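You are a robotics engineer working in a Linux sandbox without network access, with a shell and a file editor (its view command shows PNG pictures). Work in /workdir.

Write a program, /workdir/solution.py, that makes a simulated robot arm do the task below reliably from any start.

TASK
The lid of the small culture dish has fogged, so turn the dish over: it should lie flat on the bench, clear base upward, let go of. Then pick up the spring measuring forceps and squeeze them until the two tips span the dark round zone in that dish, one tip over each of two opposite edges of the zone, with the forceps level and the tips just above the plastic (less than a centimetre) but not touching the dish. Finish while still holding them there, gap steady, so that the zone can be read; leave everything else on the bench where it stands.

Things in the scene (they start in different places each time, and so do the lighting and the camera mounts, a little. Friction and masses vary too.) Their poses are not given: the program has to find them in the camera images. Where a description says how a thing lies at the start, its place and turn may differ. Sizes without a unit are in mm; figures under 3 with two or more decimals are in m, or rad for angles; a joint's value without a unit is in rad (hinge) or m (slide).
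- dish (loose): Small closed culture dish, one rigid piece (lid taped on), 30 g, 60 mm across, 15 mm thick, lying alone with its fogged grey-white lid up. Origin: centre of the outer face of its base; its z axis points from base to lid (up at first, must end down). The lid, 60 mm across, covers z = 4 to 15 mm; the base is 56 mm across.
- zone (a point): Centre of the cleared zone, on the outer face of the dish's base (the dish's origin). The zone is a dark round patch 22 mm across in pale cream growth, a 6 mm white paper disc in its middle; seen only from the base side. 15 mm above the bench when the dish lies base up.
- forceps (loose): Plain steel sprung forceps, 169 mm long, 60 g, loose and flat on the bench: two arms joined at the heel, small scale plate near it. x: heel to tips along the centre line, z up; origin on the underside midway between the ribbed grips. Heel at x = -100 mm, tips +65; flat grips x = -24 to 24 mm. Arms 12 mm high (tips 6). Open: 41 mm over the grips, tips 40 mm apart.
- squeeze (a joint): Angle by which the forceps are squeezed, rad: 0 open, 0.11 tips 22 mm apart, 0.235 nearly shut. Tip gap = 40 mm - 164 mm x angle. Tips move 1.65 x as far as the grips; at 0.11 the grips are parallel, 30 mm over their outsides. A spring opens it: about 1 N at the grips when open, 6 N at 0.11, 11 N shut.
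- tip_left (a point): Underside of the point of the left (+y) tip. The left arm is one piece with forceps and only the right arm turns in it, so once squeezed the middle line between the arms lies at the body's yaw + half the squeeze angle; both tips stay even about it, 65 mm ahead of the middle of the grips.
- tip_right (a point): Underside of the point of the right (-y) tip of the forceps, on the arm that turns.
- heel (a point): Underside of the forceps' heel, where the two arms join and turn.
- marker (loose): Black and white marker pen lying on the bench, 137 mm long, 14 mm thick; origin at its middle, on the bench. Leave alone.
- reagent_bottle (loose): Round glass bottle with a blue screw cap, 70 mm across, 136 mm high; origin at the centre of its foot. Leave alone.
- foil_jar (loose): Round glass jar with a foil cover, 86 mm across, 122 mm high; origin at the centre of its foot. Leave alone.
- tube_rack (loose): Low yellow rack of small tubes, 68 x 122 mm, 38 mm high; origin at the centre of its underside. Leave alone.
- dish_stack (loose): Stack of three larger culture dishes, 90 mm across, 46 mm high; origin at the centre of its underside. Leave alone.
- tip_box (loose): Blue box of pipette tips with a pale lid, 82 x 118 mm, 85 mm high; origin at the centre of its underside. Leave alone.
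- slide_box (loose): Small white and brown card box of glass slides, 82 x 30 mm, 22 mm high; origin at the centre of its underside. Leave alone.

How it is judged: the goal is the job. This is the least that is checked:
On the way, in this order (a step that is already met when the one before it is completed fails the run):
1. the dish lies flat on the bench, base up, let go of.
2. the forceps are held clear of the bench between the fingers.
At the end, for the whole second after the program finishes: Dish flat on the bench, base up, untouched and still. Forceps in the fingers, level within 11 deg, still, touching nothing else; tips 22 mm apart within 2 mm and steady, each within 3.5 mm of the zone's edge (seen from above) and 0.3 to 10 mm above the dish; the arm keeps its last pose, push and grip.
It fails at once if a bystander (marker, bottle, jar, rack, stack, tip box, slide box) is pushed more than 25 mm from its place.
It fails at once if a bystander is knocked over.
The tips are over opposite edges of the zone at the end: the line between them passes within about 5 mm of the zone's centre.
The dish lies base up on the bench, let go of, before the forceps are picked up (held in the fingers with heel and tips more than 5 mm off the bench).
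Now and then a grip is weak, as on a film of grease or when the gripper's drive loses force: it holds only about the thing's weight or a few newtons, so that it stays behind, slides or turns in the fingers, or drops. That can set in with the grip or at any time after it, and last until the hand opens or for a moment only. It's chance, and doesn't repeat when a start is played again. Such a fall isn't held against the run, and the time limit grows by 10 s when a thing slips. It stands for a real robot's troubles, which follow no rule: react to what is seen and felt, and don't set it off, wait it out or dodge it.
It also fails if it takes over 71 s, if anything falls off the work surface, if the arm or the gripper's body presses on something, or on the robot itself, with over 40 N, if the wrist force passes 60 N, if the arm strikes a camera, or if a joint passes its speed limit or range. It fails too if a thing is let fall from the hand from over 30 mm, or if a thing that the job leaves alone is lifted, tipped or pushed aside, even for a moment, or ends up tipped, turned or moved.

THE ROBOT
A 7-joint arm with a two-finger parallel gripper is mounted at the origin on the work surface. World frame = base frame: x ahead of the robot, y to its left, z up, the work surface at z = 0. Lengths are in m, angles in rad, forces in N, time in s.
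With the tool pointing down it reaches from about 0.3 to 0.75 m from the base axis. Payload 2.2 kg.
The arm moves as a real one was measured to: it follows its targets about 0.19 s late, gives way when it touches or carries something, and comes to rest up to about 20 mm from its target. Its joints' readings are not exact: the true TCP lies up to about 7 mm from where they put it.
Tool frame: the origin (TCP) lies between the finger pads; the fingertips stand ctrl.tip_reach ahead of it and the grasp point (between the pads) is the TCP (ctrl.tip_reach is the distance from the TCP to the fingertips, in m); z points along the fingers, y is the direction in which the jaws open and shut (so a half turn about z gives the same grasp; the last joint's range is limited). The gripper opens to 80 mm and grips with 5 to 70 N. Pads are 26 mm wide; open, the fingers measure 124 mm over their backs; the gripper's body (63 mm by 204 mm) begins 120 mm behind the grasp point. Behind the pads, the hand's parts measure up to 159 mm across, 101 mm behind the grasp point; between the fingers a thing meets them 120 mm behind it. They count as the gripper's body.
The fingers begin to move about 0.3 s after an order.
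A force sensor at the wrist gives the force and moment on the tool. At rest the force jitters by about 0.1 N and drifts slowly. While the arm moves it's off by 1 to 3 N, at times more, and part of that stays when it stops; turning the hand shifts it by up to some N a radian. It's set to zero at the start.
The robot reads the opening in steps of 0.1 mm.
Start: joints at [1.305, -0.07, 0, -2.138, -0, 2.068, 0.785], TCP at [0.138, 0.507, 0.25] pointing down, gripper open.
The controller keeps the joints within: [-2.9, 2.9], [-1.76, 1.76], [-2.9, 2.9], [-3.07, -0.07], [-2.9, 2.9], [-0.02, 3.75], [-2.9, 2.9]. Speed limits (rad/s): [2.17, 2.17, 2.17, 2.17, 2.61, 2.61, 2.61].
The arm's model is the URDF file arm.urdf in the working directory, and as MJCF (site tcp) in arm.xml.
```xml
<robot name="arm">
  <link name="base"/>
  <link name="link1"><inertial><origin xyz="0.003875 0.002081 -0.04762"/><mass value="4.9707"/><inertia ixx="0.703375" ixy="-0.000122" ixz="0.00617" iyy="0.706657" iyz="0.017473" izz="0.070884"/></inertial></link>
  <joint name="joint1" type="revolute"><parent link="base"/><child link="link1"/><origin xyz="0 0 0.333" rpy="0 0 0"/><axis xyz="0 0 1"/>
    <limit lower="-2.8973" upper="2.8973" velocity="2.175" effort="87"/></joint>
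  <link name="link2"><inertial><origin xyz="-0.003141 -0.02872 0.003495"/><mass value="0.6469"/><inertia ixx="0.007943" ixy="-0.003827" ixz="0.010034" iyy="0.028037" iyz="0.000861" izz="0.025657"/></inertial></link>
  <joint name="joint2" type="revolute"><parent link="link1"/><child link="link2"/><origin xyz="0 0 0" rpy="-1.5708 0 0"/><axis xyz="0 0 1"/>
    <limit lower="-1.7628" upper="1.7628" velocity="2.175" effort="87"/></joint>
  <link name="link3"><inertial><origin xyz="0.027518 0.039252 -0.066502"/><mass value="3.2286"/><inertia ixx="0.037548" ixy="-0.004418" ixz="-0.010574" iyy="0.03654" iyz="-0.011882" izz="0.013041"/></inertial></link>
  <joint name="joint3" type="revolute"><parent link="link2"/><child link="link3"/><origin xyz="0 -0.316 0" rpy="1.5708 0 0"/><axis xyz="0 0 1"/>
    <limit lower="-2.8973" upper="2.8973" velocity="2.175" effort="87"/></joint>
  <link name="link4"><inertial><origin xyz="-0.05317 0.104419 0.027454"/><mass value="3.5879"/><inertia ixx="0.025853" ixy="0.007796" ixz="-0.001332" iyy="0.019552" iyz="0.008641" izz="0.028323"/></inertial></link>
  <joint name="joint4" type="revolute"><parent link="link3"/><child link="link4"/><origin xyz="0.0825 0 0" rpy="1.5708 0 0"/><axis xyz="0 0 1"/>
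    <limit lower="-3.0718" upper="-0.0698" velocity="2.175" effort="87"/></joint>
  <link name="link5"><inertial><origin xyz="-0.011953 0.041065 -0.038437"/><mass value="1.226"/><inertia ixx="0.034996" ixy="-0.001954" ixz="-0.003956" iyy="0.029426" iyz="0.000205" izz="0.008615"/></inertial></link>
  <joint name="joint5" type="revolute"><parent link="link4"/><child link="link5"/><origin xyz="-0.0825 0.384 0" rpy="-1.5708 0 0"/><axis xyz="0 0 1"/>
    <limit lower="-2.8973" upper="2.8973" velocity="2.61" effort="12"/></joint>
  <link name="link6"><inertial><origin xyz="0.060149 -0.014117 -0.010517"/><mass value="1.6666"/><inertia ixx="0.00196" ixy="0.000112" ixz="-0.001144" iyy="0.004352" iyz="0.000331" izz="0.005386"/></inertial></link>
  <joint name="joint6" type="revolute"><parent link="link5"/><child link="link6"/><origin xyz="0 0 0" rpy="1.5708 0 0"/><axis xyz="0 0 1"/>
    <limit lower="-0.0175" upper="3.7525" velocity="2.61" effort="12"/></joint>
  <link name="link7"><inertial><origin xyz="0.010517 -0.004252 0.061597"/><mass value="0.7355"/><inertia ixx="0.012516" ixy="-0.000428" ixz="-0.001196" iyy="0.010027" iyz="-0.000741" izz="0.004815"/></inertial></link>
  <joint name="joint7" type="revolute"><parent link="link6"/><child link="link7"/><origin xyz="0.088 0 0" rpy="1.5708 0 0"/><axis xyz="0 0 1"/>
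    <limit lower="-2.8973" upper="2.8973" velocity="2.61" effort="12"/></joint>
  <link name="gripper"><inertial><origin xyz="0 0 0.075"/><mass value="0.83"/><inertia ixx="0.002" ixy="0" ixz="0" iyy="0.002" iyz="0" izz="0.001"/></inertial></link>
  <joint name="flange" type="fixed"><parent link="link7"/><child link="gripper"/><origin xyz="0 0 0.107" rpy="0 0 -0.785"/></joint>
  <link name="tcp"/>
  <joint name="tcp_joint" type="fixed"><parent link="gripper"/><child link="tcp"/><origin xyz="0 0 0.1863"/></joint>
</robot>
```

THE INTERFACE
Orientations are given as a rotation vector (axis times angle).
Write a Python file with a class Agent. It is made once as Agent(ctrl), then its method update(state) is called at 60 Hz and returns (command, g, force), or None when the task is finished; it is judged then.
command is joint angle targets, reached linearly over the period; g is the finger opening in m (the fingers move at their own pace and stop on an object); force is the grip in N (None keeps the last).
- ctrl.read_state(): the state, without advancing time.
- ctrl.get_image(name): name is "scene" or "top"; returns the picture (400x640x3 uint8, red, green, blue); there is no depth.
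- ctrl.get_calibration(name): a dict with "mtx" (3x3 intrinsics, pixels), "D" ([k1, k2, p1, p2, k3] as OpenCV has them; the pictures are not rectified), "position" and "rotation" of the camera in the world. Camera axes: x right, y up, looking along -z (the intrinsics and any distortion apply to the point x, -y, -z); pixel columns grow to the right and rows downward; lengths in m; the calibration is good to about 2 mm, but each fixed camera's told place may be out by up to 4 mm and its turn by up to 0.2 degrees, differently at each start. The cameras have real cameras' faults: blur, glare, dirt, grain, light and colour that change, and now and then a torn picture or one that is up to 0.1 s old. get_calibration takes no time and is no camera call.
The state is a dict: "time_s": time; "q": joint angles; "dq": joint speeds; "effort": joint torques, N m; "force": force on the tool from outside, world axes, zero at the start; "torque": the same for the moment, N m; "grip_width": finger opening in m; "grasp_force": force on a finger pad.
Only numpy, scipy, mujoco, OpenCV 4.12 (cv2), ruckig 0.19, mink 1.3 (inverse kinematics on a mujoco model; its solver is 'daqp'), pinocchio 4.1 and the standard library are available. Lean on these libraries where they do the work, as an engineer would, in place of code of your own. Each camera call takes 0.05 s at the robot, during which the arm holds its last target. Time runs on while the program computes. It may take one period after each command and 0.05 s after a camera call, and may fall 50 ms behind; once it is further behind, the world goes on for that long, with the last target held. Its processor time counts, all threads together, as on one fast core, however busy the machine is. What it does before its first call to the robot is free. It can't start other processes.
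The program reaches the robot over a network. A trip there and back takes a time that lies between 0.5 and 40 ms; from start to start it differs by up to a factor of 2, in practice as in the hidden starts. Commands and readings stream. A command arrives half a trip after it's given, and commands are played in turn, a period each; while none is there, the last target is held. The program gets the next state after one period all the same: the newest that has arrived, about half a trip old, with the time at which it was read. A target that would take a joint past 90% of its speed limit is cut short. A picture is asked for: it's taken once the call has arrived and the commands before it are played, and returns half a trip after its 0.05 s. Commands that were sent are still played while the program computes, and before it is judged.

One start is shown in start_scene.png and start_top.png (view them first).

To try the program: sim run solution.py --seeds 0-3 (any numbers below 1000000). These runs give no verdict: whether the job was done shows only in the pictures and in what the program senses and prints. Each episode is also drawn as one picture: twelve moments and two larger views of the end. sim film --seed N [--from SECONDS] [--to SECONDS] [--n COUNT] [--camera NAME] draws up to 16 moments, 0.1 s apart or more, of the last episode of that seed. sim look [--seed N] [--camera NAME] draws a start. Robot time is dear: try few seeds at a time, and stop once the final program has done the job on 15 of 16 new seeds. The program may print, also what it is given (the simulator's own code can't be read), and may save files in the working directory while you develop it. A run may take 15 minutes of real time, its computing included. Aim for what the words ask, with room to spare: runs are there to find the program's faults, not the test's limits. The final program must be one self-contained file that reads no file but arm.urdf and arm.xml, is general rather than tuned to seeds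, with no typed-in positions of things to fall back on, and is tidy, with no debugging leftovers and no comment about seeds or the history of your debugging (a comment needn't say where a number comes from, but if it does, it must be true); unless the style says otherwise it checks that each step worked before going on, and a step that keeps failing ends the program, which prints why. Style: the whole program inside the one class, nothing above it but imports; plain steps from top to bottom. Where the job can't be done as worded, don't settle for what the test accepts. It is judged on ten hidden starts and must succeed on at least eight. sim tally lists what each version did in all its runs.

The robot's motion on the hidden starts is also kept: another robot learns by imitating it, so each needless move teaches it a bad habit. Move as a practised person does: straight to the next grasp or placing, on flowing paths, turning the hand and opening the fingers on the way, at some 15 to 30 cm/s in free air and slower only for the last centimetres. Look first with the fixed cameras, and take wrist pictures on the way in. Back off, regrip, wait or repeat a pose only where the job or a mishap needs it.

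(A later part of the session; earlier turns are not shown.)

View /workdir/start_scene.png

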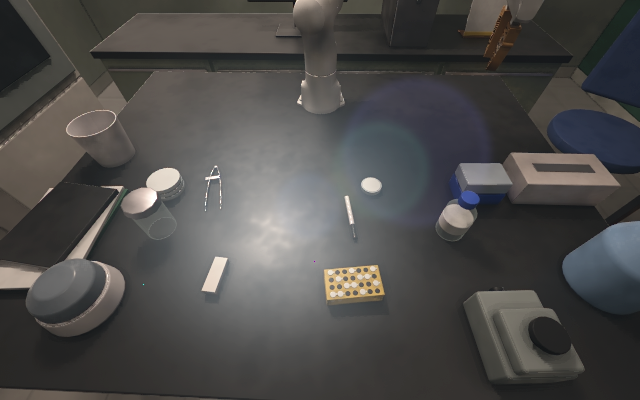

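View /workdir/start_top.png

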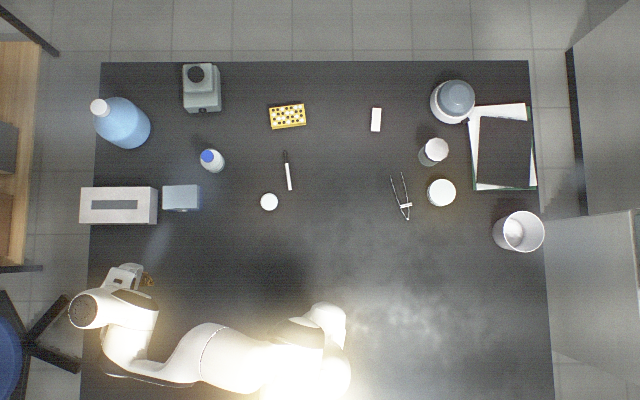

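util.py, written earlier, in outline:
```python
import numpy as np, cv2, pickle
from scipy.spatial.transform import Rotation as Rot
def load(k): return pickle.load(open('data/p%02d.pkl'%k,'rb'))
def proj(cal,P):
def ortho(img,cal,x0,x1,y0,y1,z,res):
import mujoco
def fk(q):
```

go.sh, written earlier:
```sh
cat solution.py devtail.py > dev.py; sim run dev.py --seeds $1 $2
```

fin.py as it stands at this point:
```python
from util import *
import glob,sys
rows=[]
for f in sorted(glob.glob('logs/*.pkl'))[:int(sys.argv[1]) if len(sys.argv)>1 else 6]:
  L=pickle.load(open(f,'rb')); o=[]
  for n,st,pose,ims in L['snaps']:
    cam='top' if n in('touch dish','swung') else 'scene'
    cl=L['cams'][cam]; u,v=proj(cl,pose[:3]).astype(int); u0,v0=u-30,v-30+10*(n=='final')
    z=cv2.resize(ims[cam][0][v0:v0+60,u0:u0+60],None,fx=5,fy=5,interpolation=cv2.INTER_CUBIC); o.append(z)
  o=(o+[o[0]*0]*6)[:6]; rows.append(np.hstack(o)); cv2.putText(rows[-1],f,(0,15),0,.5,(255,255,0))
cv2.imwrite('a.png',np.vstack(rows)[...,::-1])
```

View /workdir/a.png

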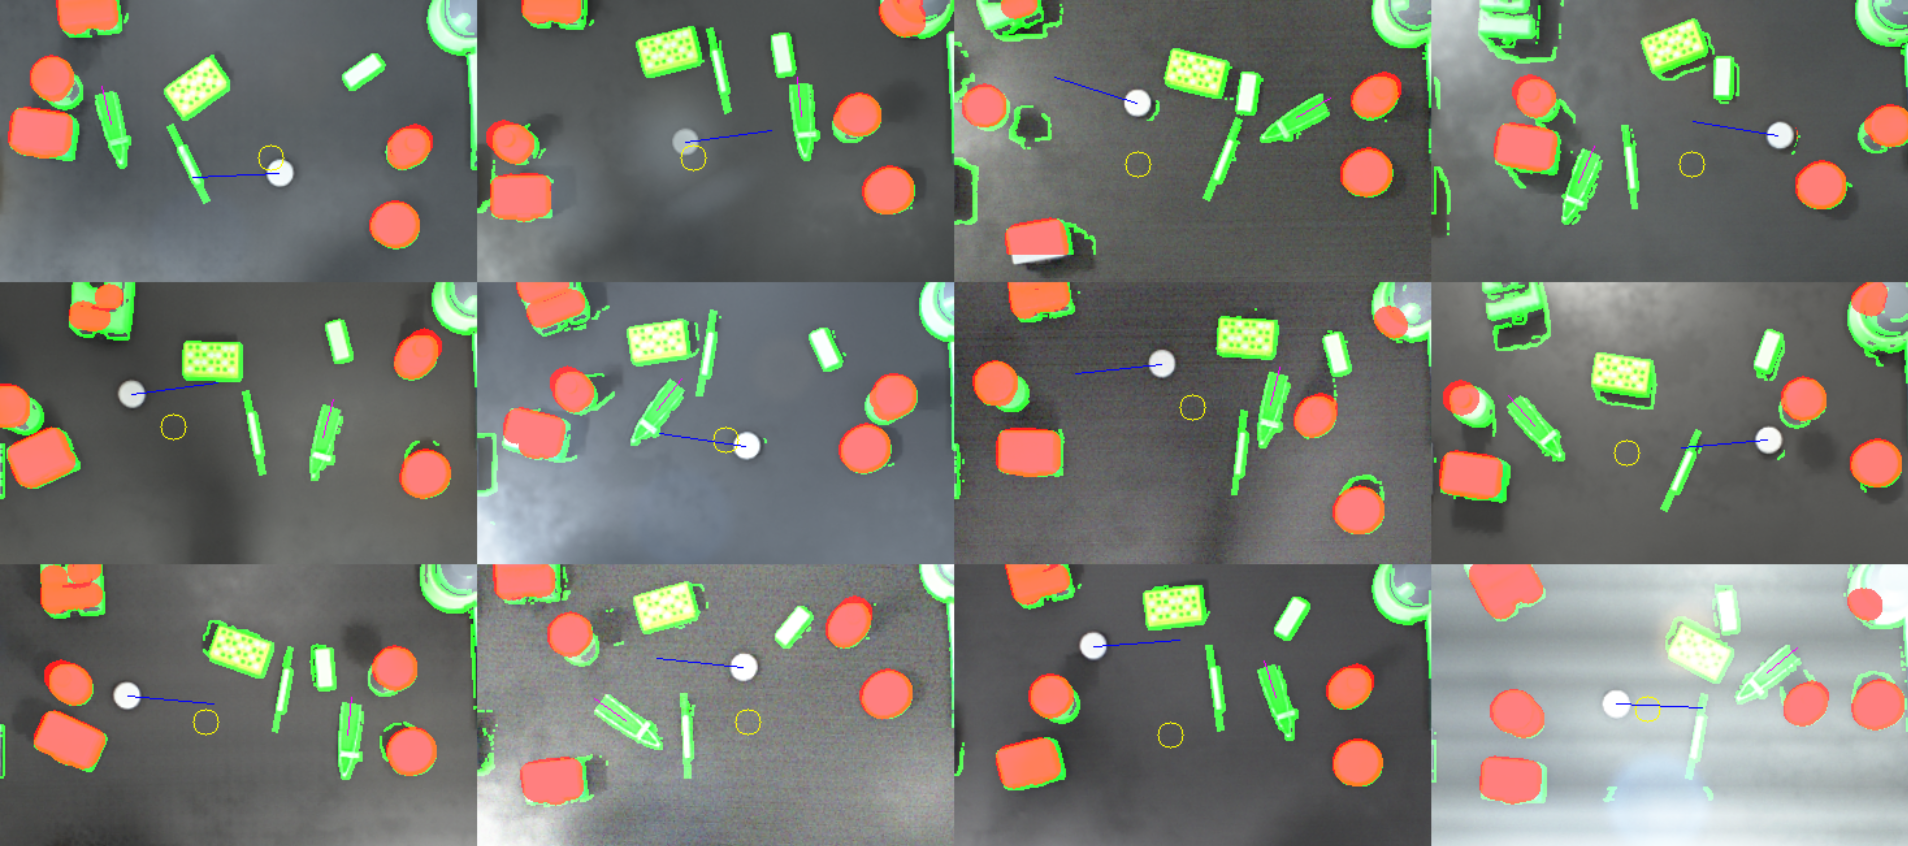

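```bash
cd /workdir; rm logs/*; sed -i "s/SNAP = .*/SNAP = ('final',)/" devtail.py; sh go.sh 1-4; cat > fin.py <<'E'
from util import *
import glob,sys,os
o=[]
for f in sorted(glob.glob('logs/*.pkl'),key=os.path.getmtime)[-int(sys.argv[1]) if len(sys.argv)>1 else -8:]:
  L=pickle.load(open(f,'rb')); P=[p for p in L['pics'] if list(p[2])==['scene']][-2:]
  col=[]
  for st,pose,v in P:
    cl=L['cams']['scene']; u,w=proj(cl,P[-1][1][:3]).astype(int); u0,v0=u-17,w-28
    col.append(cv2.resize(v['scene'][v0:v0+66,u0:u0+34],None,fx=7,fy=7,interpolation=cv2.INTER_CUBIC))
  if len(col)==2: o.append(np.vstack(col)); cv2.putText(o[-1],f[5:],(0,15),0,.5,(255,255,0))
cv2.imwrite('a.png',np.hstack(o)[...,::-1])
E
python fin.py
```

View /workdir/a.png

```text
seed 1: ran (30.74 s, 0.43 s of it while the program computed)
  peaks (forces smoothed over 0.04 s; joint_speed as a share of its limit): {'wrist_N': 4.61, 'joint_speed': 0.68}
  printed:
    0.0 dishfit lid up {'top': (array([ 0.4502, -0.0942]), np.float64(0.9674231216708921), 0.0), 'scene': (array([ 0.4578, -0.1022]), np.float64(0.9541838312937816), 0.0)}
    0.0 coarse 0.6459124684333801
    0.0 forcepsfit [(array([0.5639, 0.293 , 0.2359]), np.float64(0.7154654526037968)), (array([0.5698, 0.2829, 0.2332]), np.float64(0.7524649344042253))]
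    0.0 found {'top': array([ 0.4502, -0.0942]), 'scene': array([ 0.4578, -0.1022]), 'lies': 'lid up', 'heading': np.float64(-0.10219995117187496), 'trust': {'top': np.float64(0.9359084963434536), 'scene': np.float64(0.9104677839024798)}} {'top': array([0.5639, 0.293 ]), 'scene': array([0.5698, 0.2829]), 'heading': np.float64(0.23591234352831614), 'trust': {'top': np.float64(0.5118918138695558), 'scene': np.float64(0.5662044775079552)}, 'propped': False} [ 0.485 -0.075]
    4.4 fingers top [-0.0066  0.0099] 0.9541979432106018 [ 0.4502 -0.0942] 0.9359084963434536 [0. 0.]
    4.4 fingers scene [-0.0015  0.0029] 0.9373191595077515 [ 0.4578 -0.1022] 0.9104677839024798 [0. 0.]
    4.4 moved [ 0.0041 -0.0064]
    5.9 touch dish [ 0.458  -0.1046  0.0193  1.6197 -0.7845 -0.0384]
    6.6 gripped 0.057246000000000005 15.082153578441648
    10.9 stood [ 0.485  -0.075   0.0299  1.5708  0.7854 -0.    ] 0.02824016724252601
    13.2 swung
    13.9 gripped 0.057105 14.999973401427269
    18.0 laid [ 0.485  -0.0516  0.0175  1.5708  0.7854 -0.    ] 0.015871150193647755
    18.0 zone top 0.8019945235721803 0.8957583487926141
    21.2 fingers top None 0 [0.5639 0.293 ] 0.5118918138695558 [-0.0066  0.0099]
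    21.2 fingers scene [-0.004   0.0005] 0.8200886845588684 [0.5698 0.2829] 0.5662044775079552 [-0.0015  0.0029]
    21.2 moved [0.0024 0.0011]
    22.6 touch forceps [ 0.5733  0.2826  0.0152  0.2359 -0.      0.    ] 0.0010260830077022526
    23.5 squeezed 0.029046000000000002 6.910390797711443
    26.2 centre [ 0.4881 -0.0471] 0.8744877181300367 0.9042052626135134 [0.0071 0.0041]
    26.2 inhand [-0.0012  0.0007  0.007   0.0011] [-71.3698 -27.1325 116.9994  95.1681  89.3221]
    26.6 held [0.0243 0.0031] 0.0010703305341303348 0.6593823271884323 0.0030903518199920654 (array([0.0002, 0.0024]), 0.9339843988418579)
    28.5 inhand [-0.0023  0.0009  0.0003 -0.0068] [-39.8841 -29.9945 107.2124 117.6492 118.8903]
    28.9 held [0.0012 0.001 ] -0.00681971287354827 0.6714883367451046 0.0030903518199920654 (array([0.001 , 0.0025]), 0.9179251194000244)
    28.9 final -0.00022152338763737484
    Done: the dish lies base up and the tips span the zone.
    logs/238775.pkl
seed 2: ran (30.81 s, 0.45 s of it while the program computed)
  peaks (forces smoothed over 0.04 s; joint_speed as a share of its limit): {'wrist_N': 4.72, 'joint_speed': 0.7}
  printed:
    0.0 dishfit lid up {'top': (array([0.6105, 0.1273]), np.float64(0.957560723155204), 0.0), 'scene': (array([0.6047, 0.1284]), np.float64(0.9562421063355792), 0.0)}
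    0.0 coarse 0.6806647777557373
    0.0 forcepsfit [(array([ 0.578 , -0.2398, -1.0509]), np.float64(0.4867117936647243)), (array([ 0.5725, -0.2368, -1.0558]), np.float64(0.6644418702968615))]
    0.0 found {'top': array([0.6105, 0.1273]), 'scene': array([0.6047, 0.1284]), 'lies': 'lid up', 'heading': np.float64(0.12841291046142583), 'trust': {'top': np.float64(0.9169235385295174), 'scene': np.float64(0.9143999659291051)}} {'top': array([ 0.578 , -0.2398]), 'scene': array([ 0.5725, -0.2368]), 'heading': np.float64(-1.0508680877210175), 'trust': {'top': np.float64(0.23688937009233313), 'scene': np.float64(0.4414839990035913)}, 'propped': False} [0.47  0.125]
    4.1 fingers top [0.0032 0.0058] 0.7786986231803894 [0.6105 0.1273] 0.9169235385295174 [0. 0.]
    4.1 fingers scene [-0.0026  0.0072] 0.8994458317756653 [0.6047 0.1284] 0.9143999659291051 [0. 0.]
    4.1 moved [-0.0003 -0.0066]
    5.5 touch dish [ 0.6073  0.1213  0.0217  1.2546 -0.7465  0.2442]
    6.2 gripped 0.057246000000000005 15.035403182885148
    10.7 stood [0.47   0.125  0.0275 1.5708 0.7854 0.    ] 0.023452786928253262
    13.0 swung
    13.7 gripped 0.057105 14.99603770673275
    18.0 laid [ 0.47    0.1484  0.0179  1.5708  0.7854 -0.    ] 0.013866613973346424
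    18.0 zone top 0.856738875168708 0.8934869686891468
    20.9 fingers top None 0 [ 0.578  -0.2398] 0.23688937009233313 [0.0032 0.0058]
    20.9 fingers scene [0.0005 0.0096] 0.8920934200286865 [ 0.5725 -0.2368] 0.4414839990035913 [-0.0026  0.0072]
    20.9 moved [-0.0028 -0.0018]
    22.5 touch forceps [ 0.5722 -0.2463  0.0147  2.0907  0.      0.    ] -0.0017919384746833827
    23.3 squeezed 0.029046000000000002 7.061109024798498
    26.4 centre [0.4702 0.1552] 0.8923729078594026 0.8280191127791932 [-0.0003 -0.0027]
    26.4 inhand [-0.0031  0.0003 -0.0024  0.0097] [-23.0759 -28.501   90.0743  99.3692 103.8953]
    26.8 held [0.0233 0.0011] 0.009720077514648437 0.6929521057496322 0.0037854909896850586 (array([-0.0001,  0.0017]), 0.9542560577392578)
    28.6 inhand [-0.0035 -0.      0.0013  0.0075] [-33.8521  10.3476 116.8378 112.0076 117.1638]
    29.1 held [ 0.0017 -0.    ] 0.007468073739000829 0.7059959955511816 0.0037854909896850586 (array([-0.0007,  0.0019]), 0.9523196816444397)
    29.1 final -0.00021602545434742243
    Done: the dish lies base up and the tips span the zone.
    logs/248451.pkl
seed 3: ran (30.33 s, 0.45 s of it while the program computed)
  peaks (forces smoothed over 0.04 s; joint_speed as a share of its limit): {'wrist_N': 4.78, 'joint_speed': 0.76}
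  printed:
    0.0 dishfit lid up {'top': (array([ 0.5367, -0.2509]), np.float64(0.9699289329370443), 0.0), 'scene': (array([ 0.5371, -0.2466]), np.float64(0.9561697564893488), 0.0)}
    0.0 coarse 0.6676104664802551
    0.0 forcepsfit [(array([ 0.4296,  0.2081, -0.3829]), np.float64(0.7054642031502895)), (array([ 0.4306,  0.2119, -0.3863]), np.float64(0.7813062463782567))]
    0.0 found {'top': array([ 0.5367, -0.2509]), 'scene': array([ 0.5371, -0.2466]), 'lies': 'lid up', 'heading': np.float64(-0.24660562896728513), 'trust': {'top': np.float64(0.9407631349483934), 'scene': np.float64(0.9142616032249006)}} {'top': array([0.4296, 0.2081]), 'scene': array([0.4306, 0.2119]), 'heading': np.float64(-0.38290736955386195), 'trust': {'top': np.float64(0.4976807419264728), 'scene': np.float64(0.6104404506296812)}, 'propped': False} [ 0.485 -0.05 ]
    5.0 fingers top [-0.0016 -0.0007] 0.940848708152771 [ 0.5367 -0.2509] 0.9407631349483934 [0. 0.]
    5.0 fingers scene [-0.0004  0.009 ] 0.6304689645767212 [ 0.5371 -0.2466] 0.9142616032249006 [0. 0.]
    5.0 moved [ 0.0014 -0.0019]
    6.5 touch dish [ 0.5383 -0.2507  0.0205  1.3987 -0.7738  0.1345]
    7.2 gripped 0.057246000000000005 15.092349599290174
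    11.5 stood [ 0.485  -0.05    0.0301  1.5708  0.7854  0.    ] 0.02726767829780941
    13.8 swung
    14.5 gripped 0.057105 15.000807344913483
    18.7 laid [ 0.485  -0.0266  0.0173  1.5708  0.7854 -0.    ] 0.014525515820929244
    18.7 zone top 0.8019246902041147 0.9557439087608711
    22.3 fingers top None 0 [0.4296 0.2081] 0.4976807419264728 [-0.0016 -0.0007]
    22.3 fingers scene [ 0.0011 -0.0007] 0.9183763861656189 [0.4306 0.2119] 0.6104404506296812 [-0.0004  0.009 ]
    22.3 moved [-0.0014  0.0068]
    23.3 touch forceps [ 0.4297  0.2123  0.0226 -0.3829 -0.      0.    ] 0.007286425291480495
    24.2 squeezed 0.028905000000000004 5.818604473024607
    26.4 centre [ 0.486  -0.0189] 0.8977766746673143 0.9106803431244412 [-0.0001  0.0084]
    26.4 inhand [-0.0005  0.0001  0.0005  0.0193] [  8.0405 -30.6389  66.77    84.7391  54.0558]
    26.9 held [0.0179 0.0065] 0.01934220190359568 0.507922614995601 0.014558639377355576 (array([0.0037, 0.0028]), 0.9566868543624878)
    28.0 inhand [ 0.0002 -0.     -0.0015  0.0165] [ 1.2015  6.3999 69.7655 73.5857 87.5853]
    28.5 held [0.0019 0.0004] 0.016476455282017355 0.6854559050115491 0.014558639377355576 (array([0.002 , 0.0029]), 0.9398040771484375)
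    28.5 final -0.000433809317252877
    Done: the dish lies base up and the tips span the zone.
    logs/261714.pkl
seed 4: ran (29.32 s, 0.42 s of it while the program computed)
  peaks (forces smoothed over 0.04 s; joint_speed as a share of its limit): {'wrist_N': 4.9, 'joint_speed': 0.71}
  printed:
    0.0 dishfit lid up {'top': (array([0.5896, 0.2447]), np.float64(0.9727265028277208), 0.0), 'scene': (array([0.5905, 0.2488]), np.float64(0.9519760388963923), 0.0)}
    0.0 coarse 0.7528132796287537
    0.0 forcepsfit [(array([ 0.4906, -0.1959, -0.2825]), np.float64(0.8036874487383757)), (array([ 0.4923, -0.1951, -0.2747]), np.float64(0.8416373617293977))]
    0.0 found {'top': array([0.5896, 0.2447]), 'scene': array([0.5905, 0.2488]), 'lies': 'lid up', 'heading': np.float64(0.24881054687500004), 'trust': {'top': np.float64(0.9461978493034479), 'scene': np.float64(0.9062593786328654)}} {'top': array([ 0.4906, -0.1959]), 'scene': array([ 0.4923, -0.1951]), 'heading': np.float64(-0.28251304870359895), 'trust': {'top': np.float64(0.6459145152595993), 'scene': np.float64(0.7083544486588211)}, 'propped': False} [0.515 0.15 ]
    3.8 fingers top [-0.005   0.0072] 0.9422950744628906 [0.5896 0.2447] 0.9461978493034479 [0. 0.]
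    3.8 fingers scene [-0.0078 -0.0009] 0.8091439604759216 [0.5905 0.2488] 0.9062593786328654 [0. 0.]
    3.8 moved [ 0.0056 -0.0057]
    5.4 touch dish [0.5957 0.241  0.0173 1.705  0.7783 0.1051]
    6.1 gripped 0.057246000000000005 15.216258805667167
    10.1 stood [ 0.515   0.15    0.0325  1.5708 -0.7854  0.    ] 0.03282350308253976
    12.3 swung
    13.1 gripped 0.055272 14.99949261546135
    16.9 laid [ 0.515   0.1266  0.0212  1.5708 -0.7854  0.    ] 0.0215877675384816
    16.9 zone top 0.8686528986413309 0.8372807526984046
    20.0 fingers top None 0 [ 0.4906 -0.1959] 0.6459145152595993 [-0.005   0.0072]
    20.0 fingers scene [-0.0074  0.0015] 0.9058140516281128 [ 0.4923 -0.1951] 0.7083544486588211 [-0.0078 -0.0009]
    20.0 moved [0.0014 0.0013]
    21.3 touch forceps [ 0.4994 -0.1972  0.0144  2.8591  0.     -0.    ] 0.002233915566228241
    22.2 squeezed 0.029046000000000002 6.8292363850196125
    24.9 centre [0.5051 0.1288] 0.8771274398234549 1.0654773798222121 [-0.0025  0.0006]
    24.9 inhand [-0.0045  0.0002  0.0142 -0.0094] [-11.5339  -3.1306 140.4613  96.9717 180.0877]
    25.3 held [ 0.0212 -0.003 ] -0.009361719035723581 0.7319321563834451 0.003225579857826233 (array([-0.0067,  0.001 ]), 0.9430120587348938)
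    27.2 inhand [-0.0039 -0.0001  0.01    0.0197] [-52.5883 -15.3142 126.3243 111.1512 179.5121]
    27.6 held [0.0001 0.0005] 0.019697909137012175 0.7569963687663723 0.003225579857826233 (array([-0.0062,  0.001 ]), 0.932390570640564)
    27.6 final -0.00023322656288661536
    Done: the dish lies base up and the tips span the zone.
    logs/239421.pkl
seed 1 drawn, picture: /workdir/pics/film_24_1.png
seed 2 drawn, picture: /workdir/pics/film_24_2.png
seed 3 drawn, picture: /workdir/pics/film_24_3.png
seed 4 drawn, picture: /workdir/pics/film_24_4.png
4 run
```

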